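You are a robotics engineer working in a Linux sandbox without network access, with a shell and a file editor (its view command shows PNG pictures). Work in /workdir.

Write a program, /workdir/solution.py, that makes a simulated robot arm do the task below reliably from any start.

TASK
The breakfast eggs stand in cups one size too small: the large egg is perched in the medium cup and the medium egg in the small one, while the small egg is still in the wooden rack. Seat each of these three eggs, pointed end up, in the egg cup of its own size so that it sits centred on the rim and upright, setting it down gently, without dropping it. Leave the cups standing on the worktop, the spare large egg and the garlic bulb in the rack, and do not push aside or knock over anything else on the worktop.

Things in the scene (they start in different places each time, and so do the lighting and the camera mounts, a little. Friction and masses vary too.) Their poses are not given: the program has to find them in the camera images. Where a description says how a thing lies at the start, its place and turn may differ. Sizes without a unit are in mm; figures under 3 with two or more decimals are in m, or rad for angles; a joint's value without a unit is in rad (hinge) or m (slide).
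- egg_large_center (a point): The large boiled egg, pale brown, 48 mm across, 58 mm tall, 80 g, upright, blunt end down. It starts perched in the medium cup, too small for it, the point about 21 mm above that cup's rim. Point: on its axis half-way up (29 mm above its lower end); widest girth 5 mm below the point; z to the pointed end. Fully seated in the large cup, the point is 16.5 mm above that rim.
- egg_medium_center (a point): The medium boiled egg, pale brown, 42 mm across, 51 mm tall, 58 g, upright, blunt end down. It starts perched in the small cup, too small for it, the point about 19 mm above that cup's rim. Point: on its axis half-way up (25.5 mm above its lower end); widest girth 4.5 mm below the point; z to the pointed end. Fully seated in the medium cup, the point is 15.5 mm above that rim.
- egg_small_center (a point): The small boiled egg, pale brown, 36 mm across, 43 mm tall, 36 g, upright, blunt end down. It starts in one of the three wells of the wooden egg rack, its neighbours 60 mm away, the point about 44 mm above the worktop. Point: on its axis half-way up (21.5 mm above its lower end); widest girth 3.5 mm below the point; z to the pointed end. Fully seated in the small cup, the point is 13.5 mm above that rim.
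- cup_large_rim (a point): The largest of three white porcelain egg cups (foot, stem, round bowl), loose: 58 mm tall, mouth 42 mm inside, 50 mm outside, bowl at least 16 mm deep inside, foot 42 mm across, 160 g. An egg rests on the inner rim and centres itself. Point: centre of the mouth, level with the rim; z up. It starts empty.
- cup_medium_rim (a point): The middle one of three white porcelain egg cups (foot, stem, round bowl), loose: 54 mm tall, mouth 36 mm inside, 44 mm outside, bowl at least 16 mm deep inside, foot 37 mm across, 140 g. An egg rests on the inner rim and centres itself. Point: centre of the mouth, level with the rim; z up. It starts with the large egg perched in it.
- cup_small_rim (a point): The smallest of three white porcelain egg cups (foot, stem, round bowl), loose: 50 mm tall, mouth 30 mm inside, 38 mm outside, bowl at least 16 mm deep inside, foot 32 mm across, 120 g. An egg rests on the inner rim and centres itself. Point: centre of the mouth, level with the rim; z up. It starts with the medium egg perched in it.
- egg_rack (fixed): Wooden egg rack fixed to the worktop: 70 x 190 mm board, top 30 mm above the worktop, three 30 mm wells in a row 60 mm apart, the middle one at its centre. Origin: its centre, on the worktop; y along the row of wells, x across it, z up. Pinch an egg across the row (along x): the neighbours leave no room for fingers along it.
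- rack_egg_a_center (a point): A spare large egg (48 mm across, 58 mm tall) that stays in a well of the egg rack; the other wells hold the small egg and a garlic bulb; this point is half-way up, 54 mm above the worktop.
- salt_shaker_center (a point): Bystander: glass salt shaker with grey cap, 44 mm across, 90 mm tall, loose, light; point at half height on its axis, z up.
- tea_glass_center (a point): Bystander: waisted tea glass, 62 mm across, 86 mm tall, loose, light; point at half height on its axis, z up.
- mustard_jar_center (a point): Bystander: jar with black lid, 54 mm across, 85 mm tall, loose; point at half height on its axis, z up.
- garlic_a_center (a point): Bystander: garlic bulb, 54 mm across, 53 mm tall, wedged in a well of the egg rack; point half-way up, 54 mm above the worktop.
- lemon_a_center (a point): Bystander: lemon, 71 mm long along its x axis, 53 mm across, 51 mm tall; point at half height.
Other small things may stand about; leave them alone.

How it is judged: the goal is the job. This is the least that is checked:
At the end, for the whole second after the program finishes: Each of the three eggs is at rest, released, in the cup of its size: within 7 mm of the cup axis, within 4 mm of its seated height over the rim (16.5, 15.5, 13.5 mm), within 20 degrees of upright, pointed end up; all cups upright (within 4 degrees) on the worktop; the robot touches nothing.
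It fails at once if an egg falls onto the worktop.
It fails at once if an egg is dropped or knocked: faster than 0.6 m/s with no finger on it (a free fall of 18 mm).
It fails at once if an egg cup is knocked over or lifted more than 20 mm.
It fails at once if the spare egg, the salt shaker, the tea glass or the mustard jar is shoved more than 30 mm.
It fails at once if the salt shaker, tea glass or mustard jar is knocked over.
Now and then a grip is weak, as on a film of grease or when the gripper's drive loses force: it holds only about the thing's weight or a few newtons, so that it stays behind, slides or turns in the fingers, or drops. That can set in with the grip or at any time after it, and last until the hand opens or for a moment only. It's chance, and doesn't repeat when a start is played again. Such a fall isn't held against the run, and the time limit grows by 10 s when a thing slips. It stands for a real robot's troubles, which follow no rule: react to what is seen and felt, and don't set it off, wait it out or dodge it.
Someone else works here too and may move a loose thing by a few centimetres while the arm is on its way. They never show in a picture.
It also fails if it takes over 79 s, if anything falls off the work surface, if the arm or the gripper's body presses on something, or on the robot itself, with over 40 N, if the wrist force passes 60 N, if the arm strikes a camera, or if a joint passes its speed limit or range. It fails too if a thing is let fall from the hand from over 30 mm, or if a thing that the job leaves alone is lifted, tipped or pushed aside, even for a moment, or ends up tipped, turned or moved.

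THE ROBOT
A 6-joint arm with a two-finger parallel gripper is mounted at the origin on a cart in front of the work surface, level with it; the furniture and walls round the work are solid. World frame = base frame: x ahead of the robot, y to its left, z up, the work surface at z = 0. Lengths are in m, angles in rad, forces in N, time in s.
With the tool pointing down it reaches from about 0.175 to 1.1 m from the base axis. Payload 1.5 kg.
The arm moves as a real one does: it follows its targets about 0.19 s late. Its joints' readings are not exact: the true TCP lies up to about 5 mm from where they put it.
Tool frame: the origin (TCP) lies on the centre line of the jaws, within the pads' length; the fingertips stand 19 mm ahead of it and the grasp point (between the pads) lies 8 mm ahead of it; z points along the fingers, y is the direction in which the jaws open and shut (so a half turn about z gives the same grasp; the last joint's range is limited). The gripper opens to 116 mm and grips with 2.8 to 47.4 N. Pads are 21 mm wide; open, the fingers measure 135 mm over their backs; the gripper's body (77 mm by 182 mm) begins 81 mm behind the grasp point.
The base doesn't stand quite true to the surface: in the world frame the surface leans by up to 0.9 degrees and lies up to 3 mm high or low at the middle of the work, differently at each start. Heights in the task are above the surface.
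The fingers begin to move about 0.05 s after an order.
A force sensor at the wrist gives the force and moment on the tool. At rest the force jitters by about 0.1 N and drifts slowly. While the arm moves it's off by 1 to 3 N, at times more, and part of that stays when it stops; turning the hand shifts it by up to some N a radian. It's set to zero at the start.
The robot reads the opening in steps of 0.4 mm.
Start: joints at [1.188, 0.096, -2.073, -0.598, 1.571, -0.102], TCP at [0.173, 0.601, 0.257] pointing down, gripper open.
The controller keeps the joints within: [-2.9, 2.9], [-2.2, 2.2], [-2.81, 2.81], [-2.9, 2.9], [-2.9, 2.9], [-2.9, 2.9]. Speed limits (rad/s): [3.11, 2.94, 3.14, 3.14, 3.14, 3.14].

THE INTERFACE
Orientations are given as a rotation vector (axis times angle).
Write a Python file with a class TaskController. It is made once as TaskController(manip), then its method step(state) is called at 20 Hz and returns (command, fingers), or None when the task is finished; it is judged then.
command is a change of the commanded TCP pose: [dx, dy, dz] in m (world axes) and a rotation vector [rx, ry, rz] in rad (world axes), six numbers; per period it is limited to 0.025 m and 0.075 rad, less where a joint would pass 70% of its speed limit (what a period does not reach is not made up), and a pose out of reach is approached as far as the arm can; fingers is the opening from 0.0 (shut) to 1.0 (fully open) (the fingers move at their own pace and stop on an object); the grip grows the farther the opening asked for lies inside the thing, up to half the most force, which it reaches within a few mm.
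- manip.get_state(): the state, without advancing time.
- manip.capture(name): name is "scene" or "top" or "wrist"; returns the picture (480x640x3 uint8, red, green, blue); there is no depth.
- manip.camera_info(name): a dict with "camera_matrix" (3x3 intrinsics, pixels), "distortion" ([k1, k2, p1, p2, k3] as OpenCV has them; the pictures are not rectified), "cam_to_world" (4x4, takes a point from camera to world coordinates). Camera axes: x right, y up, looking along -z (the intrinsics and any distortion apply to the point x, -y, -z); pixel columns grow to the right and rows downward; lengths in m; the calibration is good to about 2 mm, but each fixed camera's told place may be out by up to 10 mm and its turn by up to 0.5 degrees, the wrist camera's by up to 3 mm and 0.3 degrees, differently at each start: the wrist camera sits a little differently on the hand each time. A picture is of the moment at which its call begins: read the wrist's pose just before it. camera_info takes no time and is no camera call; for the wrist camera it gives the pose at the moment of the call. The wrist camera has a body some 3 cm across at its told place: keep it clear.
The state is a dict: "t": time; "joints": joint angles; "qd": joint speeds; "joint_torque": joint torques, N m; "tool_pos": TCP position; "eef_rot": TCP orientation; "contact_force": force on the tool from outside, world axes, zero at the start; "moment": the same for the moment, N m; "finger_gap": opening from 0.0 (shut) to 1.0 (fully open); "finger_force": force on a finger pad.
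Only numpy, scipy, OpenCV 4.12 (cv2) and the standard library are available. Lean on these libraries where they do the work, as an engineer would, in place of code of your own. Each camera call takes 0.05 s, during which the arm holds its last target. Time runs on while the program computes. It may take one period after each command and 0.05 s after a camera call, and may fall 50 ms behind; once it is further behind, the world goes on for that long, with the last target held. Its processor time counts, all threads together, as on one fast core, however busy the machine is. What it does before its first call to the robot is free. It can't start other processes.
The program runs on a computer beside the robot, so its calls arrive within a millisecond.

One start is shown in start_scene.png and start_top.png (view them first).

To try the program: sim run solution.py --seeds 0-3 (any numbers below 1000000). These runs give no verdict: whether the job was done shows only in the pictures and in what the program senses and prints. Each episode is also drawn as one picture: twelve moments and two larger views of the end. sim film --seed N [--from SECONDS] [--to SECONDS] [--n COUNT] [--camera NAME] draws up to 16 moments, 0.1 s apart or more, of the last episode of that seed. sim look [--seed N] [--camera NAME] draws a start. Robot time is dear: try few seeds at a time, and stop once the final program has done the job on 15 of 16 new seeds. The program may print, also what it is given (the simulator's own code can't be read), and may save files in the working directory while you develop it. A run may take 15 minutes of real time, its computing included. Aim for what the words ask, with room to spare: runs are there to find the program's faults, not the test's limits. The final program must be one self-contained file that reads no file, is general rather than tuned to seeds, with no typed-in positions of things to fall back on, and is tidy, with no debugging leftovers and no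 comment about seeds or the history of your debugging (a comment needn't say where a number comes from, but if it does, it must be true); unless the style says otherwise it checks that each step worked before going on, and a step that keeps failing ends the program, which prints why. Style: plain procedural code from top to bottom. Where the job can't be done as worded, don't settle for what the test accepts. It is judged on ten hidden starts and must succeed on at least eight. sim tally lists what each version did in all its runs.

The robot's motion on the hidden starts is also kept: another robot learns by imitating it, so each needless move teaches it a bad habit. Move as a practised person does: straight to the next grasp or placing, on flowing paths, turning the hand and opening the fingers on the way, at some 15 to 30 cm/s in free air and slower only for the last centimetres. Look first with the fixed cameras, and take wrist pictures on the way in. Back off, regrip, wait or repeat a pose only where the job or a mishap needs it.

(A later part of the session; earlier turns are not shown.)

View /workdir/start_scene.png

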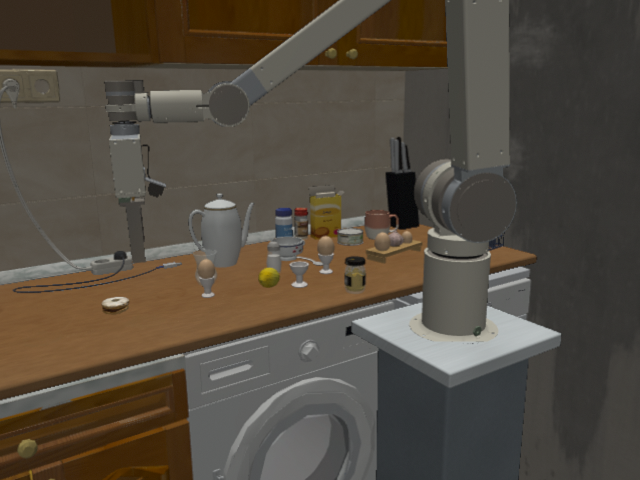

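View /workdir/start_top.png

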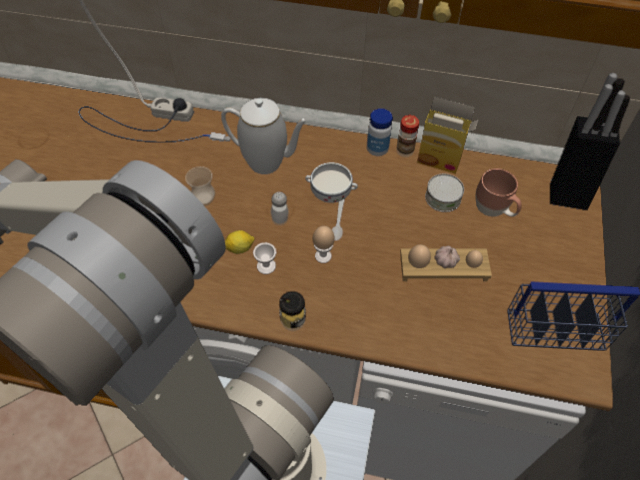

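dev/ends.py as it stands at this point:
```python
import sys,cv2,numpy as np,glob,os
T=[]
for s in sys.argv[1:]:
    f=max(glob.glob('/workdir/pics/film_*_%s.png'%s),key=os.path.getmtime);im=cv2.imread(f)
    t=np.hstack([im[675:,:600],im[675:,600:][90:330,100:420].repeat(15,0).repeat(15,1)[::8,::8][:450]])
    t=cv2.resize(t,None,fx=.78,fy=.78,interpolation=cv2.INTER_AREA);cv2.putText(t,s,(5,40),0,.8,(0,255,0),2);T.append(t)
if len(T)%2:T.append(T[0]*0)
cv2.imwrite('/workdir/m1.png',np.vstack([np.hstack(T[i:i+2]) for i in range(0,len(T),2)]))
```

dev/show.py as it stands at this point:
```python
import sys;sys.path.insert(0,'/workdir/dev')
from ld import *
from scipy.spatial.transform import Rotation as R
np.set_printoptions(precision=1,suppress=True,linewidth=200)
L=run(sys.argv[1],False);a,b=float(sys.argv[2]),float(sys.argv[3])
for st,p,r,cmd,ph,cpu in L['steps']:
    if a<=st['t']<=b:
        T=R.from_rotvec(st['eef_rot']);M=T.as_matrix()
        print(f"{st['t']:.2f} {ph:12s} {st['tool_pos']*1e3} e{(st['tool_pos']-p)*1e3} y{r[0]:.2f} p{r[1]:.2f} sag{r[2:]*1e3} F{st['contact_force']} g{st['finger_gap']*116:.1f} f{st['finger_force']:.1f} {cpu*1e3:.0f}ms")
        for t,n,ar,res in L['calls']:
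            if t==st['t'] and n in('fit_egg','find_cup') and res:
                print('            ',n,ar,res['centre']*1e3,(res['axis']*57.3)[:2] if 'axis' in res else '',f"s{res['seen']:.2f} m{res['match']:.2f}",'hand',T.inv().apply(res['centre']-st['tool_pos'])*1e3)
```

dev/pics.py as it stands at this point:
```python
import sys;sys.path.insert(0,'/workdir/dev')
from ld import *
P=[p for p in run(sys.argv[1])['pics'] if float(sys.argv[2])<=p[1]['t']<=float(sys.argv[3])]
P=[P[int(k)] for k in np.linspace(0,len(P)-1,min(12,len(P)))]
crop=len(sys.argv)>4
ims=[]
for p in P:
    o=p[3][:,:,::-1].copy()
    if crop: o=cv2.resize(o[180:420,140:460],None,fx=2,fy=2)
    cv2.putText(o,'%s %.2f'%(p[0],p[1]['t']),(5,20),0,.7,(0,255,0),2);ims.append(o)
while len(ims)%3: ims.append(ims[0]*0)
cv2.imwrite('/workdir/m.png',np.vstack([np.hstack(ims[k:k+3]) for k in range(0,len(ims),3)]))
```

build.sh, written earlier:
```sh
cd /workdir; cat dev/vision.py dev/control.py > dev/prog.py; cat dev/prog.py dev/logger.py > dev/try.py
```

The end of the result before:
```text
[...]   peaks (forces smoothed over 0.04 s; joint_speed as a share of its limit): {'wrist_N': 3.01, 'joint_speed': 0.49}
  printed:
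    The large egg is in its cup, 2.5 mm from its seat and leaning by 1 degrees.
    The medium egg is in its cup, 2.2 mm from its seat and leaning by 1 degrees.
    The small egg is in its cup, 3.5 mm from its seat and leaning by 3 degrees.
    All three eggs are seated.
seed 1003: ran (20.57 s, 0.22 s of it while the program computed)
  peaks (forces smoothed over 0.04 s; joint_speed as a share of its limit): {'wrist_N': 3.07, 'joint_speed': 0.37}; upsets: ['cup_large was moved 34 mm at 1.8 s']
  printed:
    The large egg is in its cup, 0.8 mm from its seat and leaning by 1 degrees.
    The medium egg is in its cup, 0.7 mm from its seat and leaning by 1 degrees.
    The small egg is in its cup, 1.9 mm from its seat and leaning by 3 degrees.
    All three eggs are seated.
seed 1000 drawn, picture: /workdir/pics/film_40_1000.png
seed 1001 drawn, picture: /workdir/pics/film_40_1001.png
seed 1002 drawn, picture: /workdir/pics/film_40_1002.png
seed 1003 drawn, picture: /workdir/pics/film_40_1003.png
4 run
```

```bash
cd /workdir && python3 dev/ends.py 1000 1001 1002 1003; sim film --seed 1002 --from 5.5 --to 22 --n 16 --camera wrist
```

View /workdir/m1.png

```text
picture: /workdir/pics/part_3_1002.png
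```

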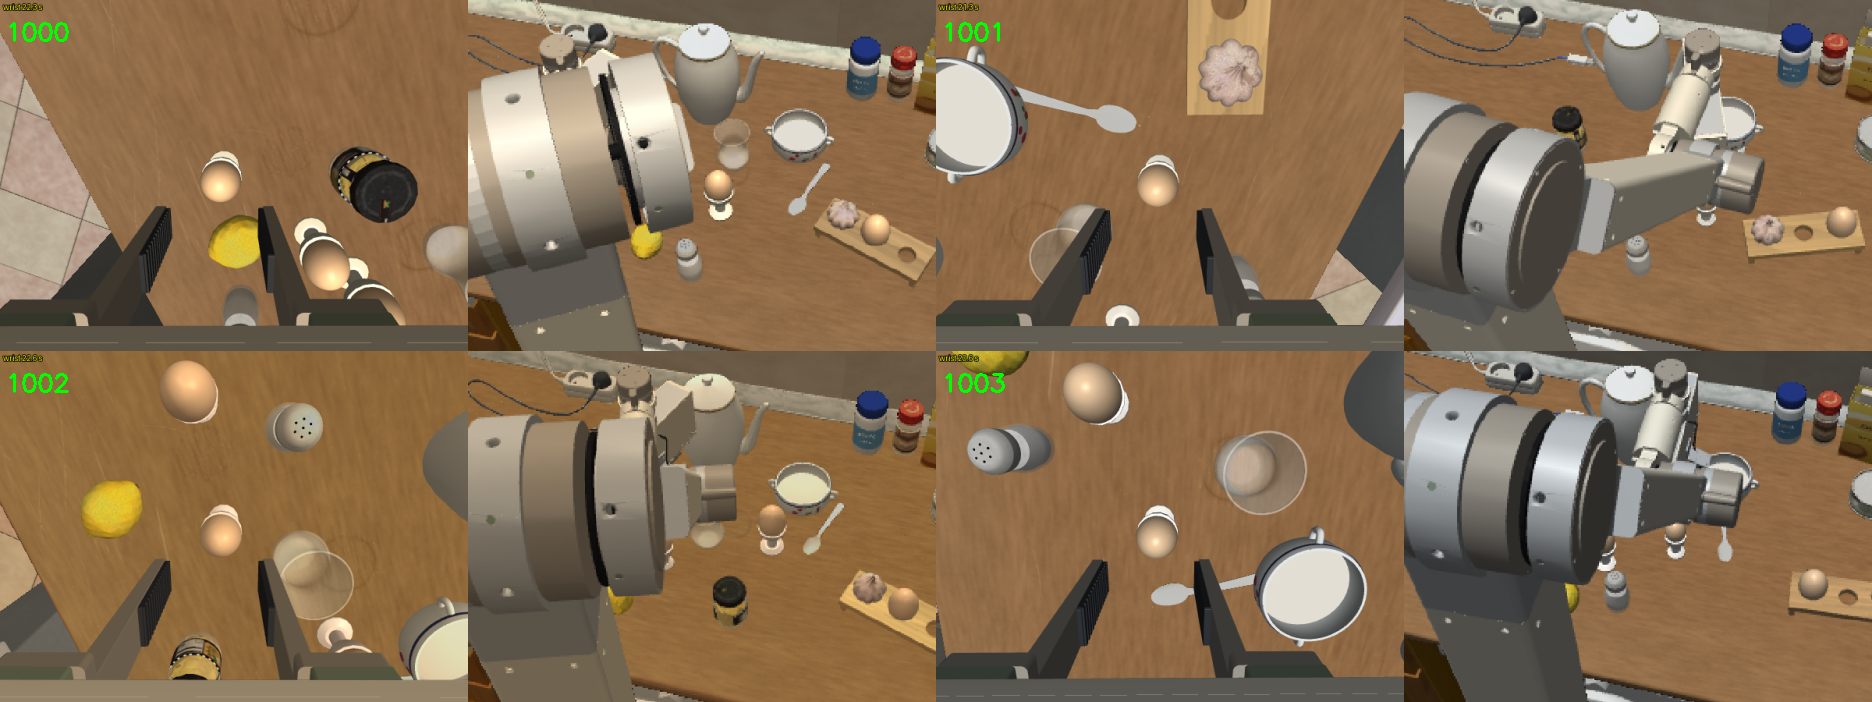

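```bash
cd /workdir && sh dev/build.sh; sim run dev/try.py --seeds 1002 | tee data/o.txt; k=$(awk '/ log /{print $2}' data/o.txt); python3 dev/show.py $k 4.5 7.8 | cut -c1-135;  python3 dev/show.py $k 18.8 22 | cut -c1-135
```

```text
seed 1002: ran (24.67 s, 0.23 s of it while the program computed)
  peaks (forces smoothed over 0.04 s; joint_speed as a share of its limit): {'wrist_N': 6.04, 'joint_speed': 0.49}
  printed:
    log 80110
    The large egg is in its cup, 2.4 mm from its seat and leaning by 1 degrees.
    The medium egg has slipped from the fingers.
    The medium egg is in its cup, 2.6 mm from its seat and leaning by 3 degrees.
    The small egg is in its cup, 4.2 mm from its seat and leaning by 3 degrees.
    All three eggs are seated.
seed 1002 drawn, picture: /workdir/pics/film_41_1002.png
1 run
4.58 deliver      [498.5 319.3 161. ] e[-7.9 57.2 -2.8] y0.42 p0.00 sag[0.7 0.5 1.4] F[-1.3 -1.3  0.1] g47.2 f23.7 2ms
4.62 deliver      [501.6 310.1 164.8] e[-8.4 63.2  1. ] y0.42 p0.00 sag[0.7 0.5 1.4] F[-1.2 -0.9  0.9] g47.2 f23.7 1ms
4.67 deliver      [503.8 299.7 166.4] e[-9.8 68.7  2.5] y0.42 p0.00 sag[0.7 0.5 1.4] F[-1.7  0.7  0.4] g47.2 f23.7 35ms
18.82 deliver      [ 438.4 -235.4   55.6] e[-0.2 -1.6 -0.8] y1.25 p0.00 sag[ 0.1 -0.4  1.3] F[-1.1 -0.8  0.9] g35.0 f23.8 6ms
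18.88 deliver      [ 438.5 -235.2   55.5] e[-0.1 -1.5 -8.7] y1.25 p0.00 sag[ 0.1 -0.5  1.4] F[-2.3 -2.2  2. ] g35.0 f23.7 38ms
Traceback (most recent call last):
  File "/workdir/dev/show.py", line 12, in <module>
    print('            ',n,ar,res['centre']*1e3,(res['axis']*57.3)[:2] if 'axis' in res else '',f"s{res['seen']:.2f} m{res['match']:.2f}",'hand',T.inv().apply(res['centre']-st['tool_pos'])*1e3)
                                                                                                    ~~~^^^^^^^^
KeyError: 'seen'
Traceback (most recent call last):
  File "/workdir/dev/show.py", line 12, in <module>
    print('            ',n,ar,res['centre']*1e3,(res['axis']*57.3)[:2] if 'axis' in res else '',f"s{res['seen']:.2f} m{res['match']:.2f}",'hand',T.inv().apply(res['centre']-st['tool_pos'])*1e3)
                                                                                                    ~~~^^^^^^^^
KeyError: 'seen'
```

```bash
cd /workdir && sed -i "s/res\['seen'\]/res.get('seen',0)/g" dev/show.py; python3 dev/show.py 80110 3 7.9 | cut -c1-135 | grep -v "^[0-9.]* deliver.* [12]ms";  python3 dev/show.py 80110 20.5 24 | cut -c1-135| grep -v "^2[01].* deliver.* [12]ms"; python3 dev/pics.py 80110 20.8 24 c
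```

View /workdir/m.png

```text
3.02 approach     [480.4 346.6 124.7] e[-6.9  0.7 30.2] y0.42 p0.00 sag[0.1 0.7 1.7] F[-0.8 -1.   0.4] g65.9 f0.0 18ms
             fit_egg [0.7, 0.024] [487.8 346.6  67.7] [-0. -0.] s0.00 m0.72 hand [ 6.9  3.  56.9]
3.12 approach     [484.2 345.9 111.9] e[-3.3 -0.1 22.1] y0.42 p0.00 sag[0.1 0.7 1.7] F[-0.2 -0.7 -0.4] g65.9 f0.0 2ms
3.17 approach     [484.7 345.5 105.8] e[-2.9 -0.4 19.9] y0.42 p0.00 sag[0.1 0.7 1.7] F[-0.6 -1.1 -0.2] g65.9 f0.0 2ms
3.23 approach     [485.3 345.4 100.9] e[-2.1 -0.6 17.9] y0.42 p0.00 sag[0.1 0.7 1.7] F[ 0.1 -0.6 -0.1] g65.9 f0.0 20ms
             fit_egg [0.7, 0.024] [487.2 346.8  68.7] [0. 0.] s0.00 m0.88 hand [ 2.5 -0.5 32.2]
3.33 approach     [486.4 345.8  92.9] e[-0.8 -0.3 12.3] y0.42 p0.00 sag[0.1 0.7 1.7] F[-0.9  0.7 -0.5] g65.9 f0.0 1ms
3.38 approach     [486.6 345.9  89.7] e[-0.5 -0.2 11.1] y0.42 p0.00 sag[0.1 0.7 1.7] F[-0.4  0.3 -0. ] g65.9 f0.0 2ms
3.42 approach     [486.9 346.   87.3] e[-0.2 -0.   9.4] y0.42 p0.00 sag[0.1 0.7 1.7] F[-0.6  0.3  0. ] g65.9 f0.0 1ms
3.48 approach     [487.3 346.3  85.3] e[0.2 0.2 7.7] y0.42 p0.00 sag[0.1 0.7 1.7] F[-1.   0.1  0.1] g65.9 f0.0 2ms
3.52 approach     [487.5 346.4  83.4] e[0.4 0.3 5.8] y0.42 p0.00 sag[0.1 0.7 1.6] F[-0.8 -0.5  0.6] g65.9 f0.0 1ms
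3.58 grip         [487.6 346.5  81.8] e[0.5 0.3 4.2] y0.42 p0.00 sag[0.1 0.7 1.6] F[-1.  -0.5 -0. ] g65.9 f0.0 1ms
3.62 grip         [487.7 346.5  80.6] e[0.6 0.4 2.9] y0.42 p0.00 sag[0.2 0.6 1.5] F[-0.7 -0.6  0.1] g65.9 f0.0 1ms
3.67 grip         [487.8 346.5  79.8] e[0.7 0.4 2.1] y0.42 p0.00 sag[0.2 0.6 1.5] F[-0.7 -0.6  0.1] g63.2 f0.0 1ms
3.73 grip         [487.8 346.6  79.4] e[0.8 0.4 1.7] y0.42 p0.00 sag[0.3 0.6 1.5] F[-0.5 -0.4  0. ] g57.9 f0.0 1ms
3.77 grip         [487.9 346.6  79.3] e[1.  0.4 1.6] y0.42 p0.00 sag[0.4 0.6 1.5] F[-0.8 -0.6 -0.1] g51.8 f0.0 1ms
3.88 deliver      [488.  346.7  79.3] e[ 1.2  0.5 -8.8] y0.42 p0.00 sag[0.5 0.6 1.6] F[-0.9 -0.   0. ] g47.2 f23.7 35ms
             fit_egg [0.75, 0.024] [487.4 346.4  69.5] [-0.5  0.2] s0.00 m0.95 hand [-0.7  0.   9.9]
4.08 deliver      [487.5 346.4  80.6] e[  0.7   0.2 -46.4] y0.42 p0.00 sag[0.7 0.5 1.4] F[-0.4 -0.9 -1.6] g47.2 f23.7 42ms
             fit_egg [0.75, 0.024] [487.  346.1  71.2] [0.2 0.4] s0.00 m0.95 hand [-0.6  0.   9.5]
4.28 deliver      [485.7 345.3 108.5] e[ -6.7  23.2 -51. ] y0.42 p0.00 sag[0.7 0.5 1.4] F[-0.5 -0.6 -1.7] g47.2 f23.7 41ms
             fit_egg [0.75, 0.024] [485.1 345.   98.9] [0.3 0.5] s0.00 m1.00 hand [-0.7  0.1  9.6]
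4.47 deliver      [490.3 334.6 146.4] e[-12.5  56.8 -17.4] y0.42 p0.00 sag[0.7 0.5 1.4] F[-0.9 -1.5 -0.9] g47.2 f23.7 35ms
             fit_egg [0.75, 0.024] [489.8 334.3 136.9] [-0.1  0.7] s0.00 m1.00 hand [-0.6  0.1  9.5]
4.67 deliver      [503.8 299.7 166.4] e[-9.8 68.7  2.5] y0.42 p0.00 sag[0.7 0.5 1.4] F[-1.7  0.7  0.4] g47.2 f23.7 35ms
             fit_egg [0.75, 0.024] [503.5 299.4 157.2] [0.1 0.5] s0.00 m1.00 hand [-0.5  0.1  9.2]
4.88 deliver      [513.2 252.7 166.3] e[-11.2  68.4   2.5] y0.42 p0.00 sag[0.7 0.5 1.4] F[ 0.   0.8 -1.3] g47.2 f23.7 60ms
             fit_egg [0.75, 0.024] [512.8 252.4 156.9] [-0.   0.5] s0.00 m0.87 hand [-0.5  0.1  9.4]
             find_cup [0.07] [553.   59.5  58. ]  s1.00 m0.51 hand [-43.2 192.6 108.1]
             find_cup [0.006] [553.6  62.   61.8]  s1.00 m0.57 hand [-41.5 190.5 104.3]
5.08 deliver      [523.7 205.5 166. ] e[-11.4  68.1   2.2] y0.42 p0.00 sag[0.7 0.5 1.4] F[-0.2  0.5 -0.8] g47.2 f23.7 46ms
             fit_egg [0.75, 0.024] [523.3 205.2 156.8] [0.3 1.1] s0.00 m0.97 hand [-0.5  0.1  9.2]
             find_cup [0.07] [553.   58.9  58. ]  s1.00 m0.57 hand [-33.4 145.8 108. ]
             find_cup [0.006] [553.6  61.   61.3]  s1.00 m0.62 hand [-31.9 144.1 104.7]
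5.28 deliver      [534.1 158.4 165.8] e[-11.1  65.7   1.9] y0.42 p0.00 sag[0.7 0.5 1.4] F[-1.2  0.3 -0.3] g47.2 f23.7 54ms
             fit_egg [0.75, 0.024] [533.7 158.2 156.6] [0.1 0.4] s0.00 m0.95 hand [-0.4  0.1  9.2]
             find_cup [0.07] [553.2  58.   58. ]  s1.00 m0.56 hand [-23.7  99.5 107.8]
             find_cup [0.006] [553.7  60.2  61.2]  s1.00 m0.73 hand [-22.3  97.6 104.6]
5.47 deliver      [544.4 112.1 165.7] e[-7.6 49.7 14.3] y0.42 p0.00 sag[0.7 0.5 1.4] F[ 0.1  1.6 -0.9] g47.2 f23.7 51ms
             fit_egg [0.75, 0.024] [543.9 111.8 156.4] [0.6 0.9] s0.00 m0.95 hand [-0.6  0.1  9.3]
             find_cup [0.07] [552.9  58.7  58. ]  s0.80 m0.71 hand [-14.1  52.2 107.7]
5.67 deliver      [553.   75.8 163.8] e[ 0.1 18.3 44.8] y0.42 p0.00 sag[0.7 0.5 1.4] F[-0.9  0.3  0.4] g47.2 f23.7 43ms
             fit_egg [0.75, 0.024] [552.6  75.5 154.4] [-0.3  0.6] s0.00 m1.00 hand [-0.6  0.1  9.4]
             find_cup [0.07] [554.1  59.4  58. ]  s0.65 m0.58 hand [ -6.6  15.1 105.8]
5.88 deliver      [555.5  59.5 135.2] e[ 2.7 -0.2 35.8] y0.42 p0.00 sag[0.7 0.5 1.4] F[ 0.3 -1.2  0.2] g47.2 f23.7 38ms
             fit_egg [0.75, 0.024] [555.   59.2 125.8] [0.1 0.6] s0.00 m1.00 hand [-0.6  0.1  9.4]
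             find_cup [0.07] [553.   61.3  58. ]  s0.56 m0.85 hand [-1.9 -2.8 77.2]
6.08 deliver      [554.6  58.6 109.6] e[ 1.9 -2.5 20.8] y0.42 p0.00 sag[0.7 0.5 1.4] F[ 0.1 -1.3 -0.7] g47.2 f23.7 40ms
             fit_egg [0.75, 0.024] [554.1  58.3 100.2] [0.1 1. ] s0.00 m1.00 hand [-0.6  0.1  9.4]
             find_cup [0.07] [552.8  61.7  58. ]  s0.47 m0.98 hand [-0.5 -3.6 51.6]
6.92 let_go       [553.2  62.3  80.4] e[0.6 0.4 1.2] y0.42 p0.00 sag[0.5 0.1 1.2] F[-0.8 -1.2  2.1] g47.2 f23.7 0ms
6.97 let_go       [553.3  62.2  80.1] e[0.7 0.3 1. ] y0.42 p0.00 sag[0.5 0.1 1.2] F[-2.  -1.2  4.5] g47.2 f23.7 1ms
7.03 let_go       [553.2  62.3  79.8] e[0.6 0.4 0.6] y0.42 p0.00 sag[0.5 0.2 1.2] F[-0.9 -0.7 -0.1] g49.9 f0.0 1ms
7.08 inspect      [553.2  62.3  79.7] e[ 0.6  0.4 -3.7] y0.42 p0.00 sag[0.5 0.2 1.2] F[-1.  -0.7  0.1] g55.2 f0.0 1ms
7.12 inspect      [553.2  62.3  79.7] e[ 0.6  0.4 -9.4] y0.42 p0.00 sag[0.6 0.2 1.3] F[-0.9 -0.7 -0. ] g60.9 f0.0 1ms
7.17 inspect      [553.2  62.3  79.7] e[  0.6   0.4 -17.7] y0.42 p0.00 sag[0.6 0.2 1.3] F[-0.7 -0.6  0.1] g64.4 f0.0 2ms
7.22 inspect      [553.1  62.3  79.9] e[  0.5   0.4 -27.4] y0.42 p0.00 sag[0.6 0.3 1.2] F[-0.5 -0.6  0.1] g65.5 f0.0 2ms
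7.28 inspect      [552.2  62.3  81.1] e[ -0.4   0.4 -36.3] y0.42 p0.00 sag[0.6 0.3 1.2] F[-0.5 -0.4 -0.5] g65.9 f0.0 1ms
7.33 approach     [551.   62.3  84.5] e[ -1.1  -0.7 -46.4] y0.42 p0.00 sag[0.6 0.3 1.2] F[-1.  -0.4 -1.2] g65.9 f0.0 34ms
             fit_egg [0.75, 0.024] [552.3  61.9  71.9] [ 0.6 -0.1] s0.00 m0.83 hand [ 1.2  0.9 12.5]
             fit_egg [0.75, 0.024] [552.4  61.9  72. ] [0.4 0.3] s0.00 m0.81 hand [ 1.2  1.  12.5]
7.42 approach     [549.9  62.3  98.1] e[  0.2  -5.9 -45.7] y0.42 p0.00 sag[0.6 0.3 1.2] F[-0.4 -0.5 -0.7] g65.9 f0.0 2ms
7.47 approach     [549.5  62.3 105.3] e[  3.8 -14.2 -48.9] y0.42 p0.00 sag[0.6 0.3 1.2] F[-1.4 -0.8 -1.3] g65.9 f0.0 1ms
7.53 approach     [548.   62.8 112.2] e[  7.6 -25.1 -49.4] y0.42 p0.00 sag[0.6 0.3 1.2] F[-0.7 -0.6 -1.1] g63.2 f0.0 37ms
7.62 approach     [544.2  67.8 129.4] e[ 10.  -33.3 -35.6] y0.42 p0.00 sag[0.6 0.3 1.2] F[-2.  -0.7  0.2] g60.6 f0.0 1ms
7.67 approach     [543.3  71.7 138.4] e[ 15.7 -43.5 -26.6] y0.42 p0.00 sag[0.6 0.3 1.2] F[-1.7  0.1 -0.1] g60.2 f0.0 2ms
7.72 approach     [541.6  77.1 146. ] e[ 20.9 -52.7 -18.9] y0.40 p0.00 sag[0.6 0.3 1.2] F[-0.1 -0.6  0.5] g60.2 f0.0 43ms
7.83 approach     [537.8  94.5 159.1] e[ 23.9 -50.   -5.9] y0.36 p0.00 sag[0.6 0.3 1.2] F[-0.8  1.5  1.4] g60.2 f0.0 1ms
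7.88 approach     [535.3 103.6 163.1] e[ 28.1 -55.   -1.8] y0.32 p0.00 sag[0.6 0.3 1.2] F[-0.9  0.4  2. ] g60.2 f0.0 1ms
20.68 deliver      [455.1  26.7 164.2] e[ -7.7 -67.5  -1.2] y1.25 p0.00 sag[ 0.1 -0.6  1.3] F[ 0.1 -1.  -0. ] g35.0 f23.7 42ms
             fit_egg [0.75, 0.018] [455.7  28.4 152.6] [0.2 1.7] s0.00 m1.00 hand [ 1.8  0.  11.6]
20.88 deliver      [457.   74.1 163. ] e[ -9.4 -67.9  -2.4] y1.25 p0.00 sag[ 0.1 -0.6  1.3] F[ 0.5 -0.1 -1.8] g35.0 f23.7 43ms
             fit_egg [0.75, 0.018] [457.5  75.7 151.1] [-0.1  1.1] s0.00 m1.00 hand [ 1.7  0.  11.9]
21.07 deliver      [460.2 121.4 162.8] e[ -9.7 -67.5  -2.6] y1.25 p0.00 sag[ 0.1 -0.6  1.3] F[-0.6 -0.5  0.1] g35.0 f23.7 58ms
             fit_egg [0.75, 0.018] [460.8 123.  151.3] [0.4 2.4] s0.00 m0.96 hand [ 1.8  0.1 11.5]
             fit_egg [0.75, 0.018] [460.8 123.  151.3] [0.1 2.1] s0.00 m0.93 hand [ 1.8  0.1 11.5]
             fit_egg [0.75, 0.018] [460.4 122.9 154.1] [20.5 33.6] s0.00 m0.95 hand [ 1.5 -0.3  8.7]
             find_cup [0.07] [475.  232.4  49.8]  s1.00 m0.58 hand [110.4 -20.2 112.7]
21.27 deliver      [463.6 168.3 162.7] e[ -9.1 -55.1   9.8] y1.25 p0.00 sag[ 0.1 -0.6  1.3] F[-0.3  0.7  1. ] g35.0 f23.7 55ms
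             fit_egg [0.75, 0.018] [464.1 169.9 151.1] [1.  1.7] s0.00 m1.00 hand [ 1.8  0.  11.6]
             find_cup [0.07] [475.  231.9  49.8]  s1.00 m0.62 hand [ 64.5  -8.5 112.6]
             find_cup [0.006] [475.1 232.1  51.8]  s1.00 m0.66 hand [ 64.7  -8.5 110.6]
21.48 deliver      [467.2 207.9 158. ] e[ -6.9 -23.6  40.1] y1.25 p0.00 sag[ 0.1 -0.6  1.3] F[-0.4  0.5  2.4] g35.0 f23.7 52ms
             fit_egg [0.75, 0.018] [467.8 209.5 146.4] [0.7 2.4] s0.00 m1.00 hand [ 1.8  0.1 11.6]
             find_cup [0.07] [475.  232.   49.8]  s1.00 m0.59 hand [ 25.7   0.3 108.1]
             find_cup [0.006] [475.2 232.2  51. ]  s1.00 m0.59 hand [ 26.    0.3 107. ]
21.68 deliver      [469.4 227.9 130.2] e[-4.7 -2.4 35.1] y1.25 p0.00 sag[ 0.1 -0.6  1.3] F[-0.3 -0.2 -0.5] g35.0 f23.7 50ms
             fit_egg [0.75, 0.018] [470.  229.6 118.8] [0.6 2.7] s0.00 m1.00 hand [ 1.9  0.1 11.3]
             find_cup [0.07] [474.8 231.1  49.8]  s0.76 m0.88 hand [ 5.1  4.6 80.3]
             find_cup [0.006] [474.7 230.6  48.1]  s0.76 m0.86 hand [ 4.7  4.6 82. ]
21.88 deliver      [473.1 230.9 105. ] e[-0.8  1.4 22.7] y1.25 p0.00 sag[ 0.1 -0.6  1.3] F[ 0.7 -1.   0.1] g35.0 f23.7 40ms
             fit_egg [0.75, 0.018] [473.7 232.5  93.3] [0.3 1.5] s0.00 m1.00 hand [ 1.7  0.  11.7]
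             find_cup [0.07] [474.6 230.3  48.1]  s0.51 m0.98 hand [ 0.   1.7 56.8]
22.02 deliver      [473.7 231.1  92. ] e[-0.2  1.8 14.7] y1.25 p0.00 sag[ 0.1 -0.6  1.3] F[-0.3 -0.9 -0.5] g35.0 f23.7 2ms
22.07 deliver      [473.4 231.   88.7] e[-0.3  1.9 13.3] y1.25 p0.00 sag[ 0.1 -0.6  1.3] F[-0.5 -0.2  0.5] g35.0 f23.7 40ms
             fit_egg [0.75, 0.018] [474.1 232.7  77.5] [0.4 3. ] s0.00 m1.00 hand [ 1.9  0.1 11.2]
             find_cup [0.07] [474.3 230.1  48.1]  s0.36 m1.00 hand [-0.6  1.1 40.5]
22.18 deliver      [473.4 231.1  83.2] e[-0.3  2.1  9.4] y1.25 p0.00 sag[ 0.1 -0.6  1.3] F[-0.4 -0.7 -0.1] g35.0 f23.7 2ms
22.23 deliver      [473.3 231.   81.1] e[-0.3  2.1  8.4] y1.25 p0.00 sag[ 0.1 -0.6  1.3] F[ 0.1 -0.3 -0.7] g35.0 f23.7 1ms
22.27 deliver      [473.3 231.   79.3] e[-0.3  2.2  7.5] y1.25 p0.00 sag[ 0.  -0.2  1.2] F[-0.4 -0.3 -0.6] g35.0 f23.7 2ms
22.32 deliver      [473.3 231.   77.8] e[-0.3  2.5  6.6] y1.25 p0.00 sag[-0.1  0.1  1.2] F[-0.5 -0.2 -0.3] g35.0 f23.7 2ms
22.38 deliver      [473.3 231.   76.4] e[-0.4  2.7  5.7] y1.25 p0.00 sag[-0.1  0.4  1.2] F[-0.2 -0.2 -0.2] g35.0 f23.7 1ms
22.43 deliver      [473.2 231.   75.1] e[-0.5  2.7  4.7] y1.25 p0.00 sag[-0.2  0.6  1.1] F[ 0.2 -0.  -0.2] g35.0 f23.7 1ms
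22.48 deliver      [473.2 230.8  74. ] e[-0.5  2.4  3.9] y1.25 p0.00 sag[-0.2  0.8  1.1] F[-0.1 -0.4  0.1] g35.0 f23.7 1ms
22.52 deliver      [473.3 230.4  73.1] e[-0.4  2.   3.3] y1.25 p0.00 sag[-0.2  0.9  1.1] F[ 0.1  0.  -0.1] g35.0 f23.7 1ms
22.57 deliver      [473.6 230.   72.5] e[-0.1  1.6  3. ] y1.25 p0.00 sag[-0.2  1.   1.1] F[ 0.2 -0.6  2.1] g35.0 f23.7 1ms
22.62 let_go       [474.  229.7  72.2] e[0.3 1.4 1.1] y1.25 p0.00 sag[-0.1  1.   1.1] F[-0.8 -0.8  4.7] g35.0 f23.7 0ms
22.68 let_go       [474.3 229.5  72. ] e[0.6 1.2 1. ] y1.25 p0.00 sag[-0.1  1.   1.1] F[-1.5 -0.4  7.1] g35.0 f23.7 1ms
22.73 let_go       [474.2 229.4  71.6] e[0.5 1.  0.6] y1.25 p0.00 sag[-0.   1.   1.2] F[-0.2 -0.1  0.1] g37.7 f0.0 1ms
22.77 inspect      [474.1 229.2  71.5] e[ 0.4  0.9 -3.8] y1.25 p0.00 sag[0.  1.  1.3] F[-0.  -0.2  0.2] g43.0 f0.0 2ms
22.82 inspect      [474.1 229.1  71.4] e[ 0.4  0.8 -9.6] y1.25 p0.00 sag[0.1 1.  1.3] F[-0.2 -0.1  0.1] g49.1 f0.0 1ms
22.88 inspect      [474.1 229.   71.4] e[  0.4   0.7 -17.8] y1.25 p0.00 sag[0.1 0.9 1.3] F[-0.   0.   0.1] g52.2 f0.0 1ms
22.93 inspect      [473.9 228.9  71.6] e[  0.2   0.6 -27.6] y1.25 p0.00 sag[0.2 0.9 1.2] F[ 0.1 -0.  -0.3] g53.3 f0.0 2ms
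22.98 inspect      [472.9 228.5  72.9] e[ -0.8   0.1 -36.4] y1.25 p0.00 sag[0.2 0.9 1.2] F[ 0.4  0.3 -1.1] g53.7 f0.0 1ms
23.02 drive        [472.  228.1  76.5] e[ -1.7  -0.2 -46.2] y1.25 p0.00 sag[0.2 0.9 1.2] F[ 0.9 -0.2 -1.3] g54.1 f0.0 29ms
             fit_egg [0.75, 0.018] [474.7 230.9  62.2] [-1.3  3.2] s0.00 m0.89 hand [ 3.5  1.8 14.3]
             fit_egg [0.75, 0.018] [474.6 230.8  61.9] [-1.4  2.5] s0.00 m0.84 hand [ 3.4  1.8 14.6]
             fit_egg [0.75, 0.018] [473.9 230.1  63.6] [21.2 34.4] s0.00 m0.83 hand [ 2.6  1.3 12.9]
23.12 drive        [471.3 227.9  90.4] e[ -2.4  -0.5 -45.9] y1.25 p0.00 sag[0.2 0.9 1.2] F[ 0.6 -0.8 -0.6] g54.1 f0.0 1ms
23.18 drive        [471.1 227.8  97.6] e[ -2.6  -0.5 -49.8] y1.25 p0.00 sag[0.2 0.9 1.2] F[ 0.9  0.1 -0.4] g54.1 f0.0 1ms
23.23 drive        [469.8 227.3 104.5] e[ -3.9  -1.  -49.1] y1.25 p0.00 sag[0.2 0.9 1.2] F[ 0.7 -0.2 -0.4] g54.1 f0.0 2ms
23.27 drive        [468.2 226.8 112.3] e[ -5.5  -1.5 -44.8] y1.25 p0.00 sag[0.2 0.9 1.2] F[ 0.2  0.1 -0.7] g54.1 f0.0 2ms
23.32 drive        [467.8 226.7 121.9] e[ -5.9  -1.6 -37. ] y1.25 p0.00 sag[0.2 0.9 1.2] F[ 0.   0.9 -0.5] g54.1 f0.0 1ms
23.38              [468.5 226.9 131.9] e[ -5.2  -1.4 -26.9] y1.25 p0.00 sag[0.2 0.9 1.2] F[-0.7  0.8 -1.5] g54.1 f0.0 0ms
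```

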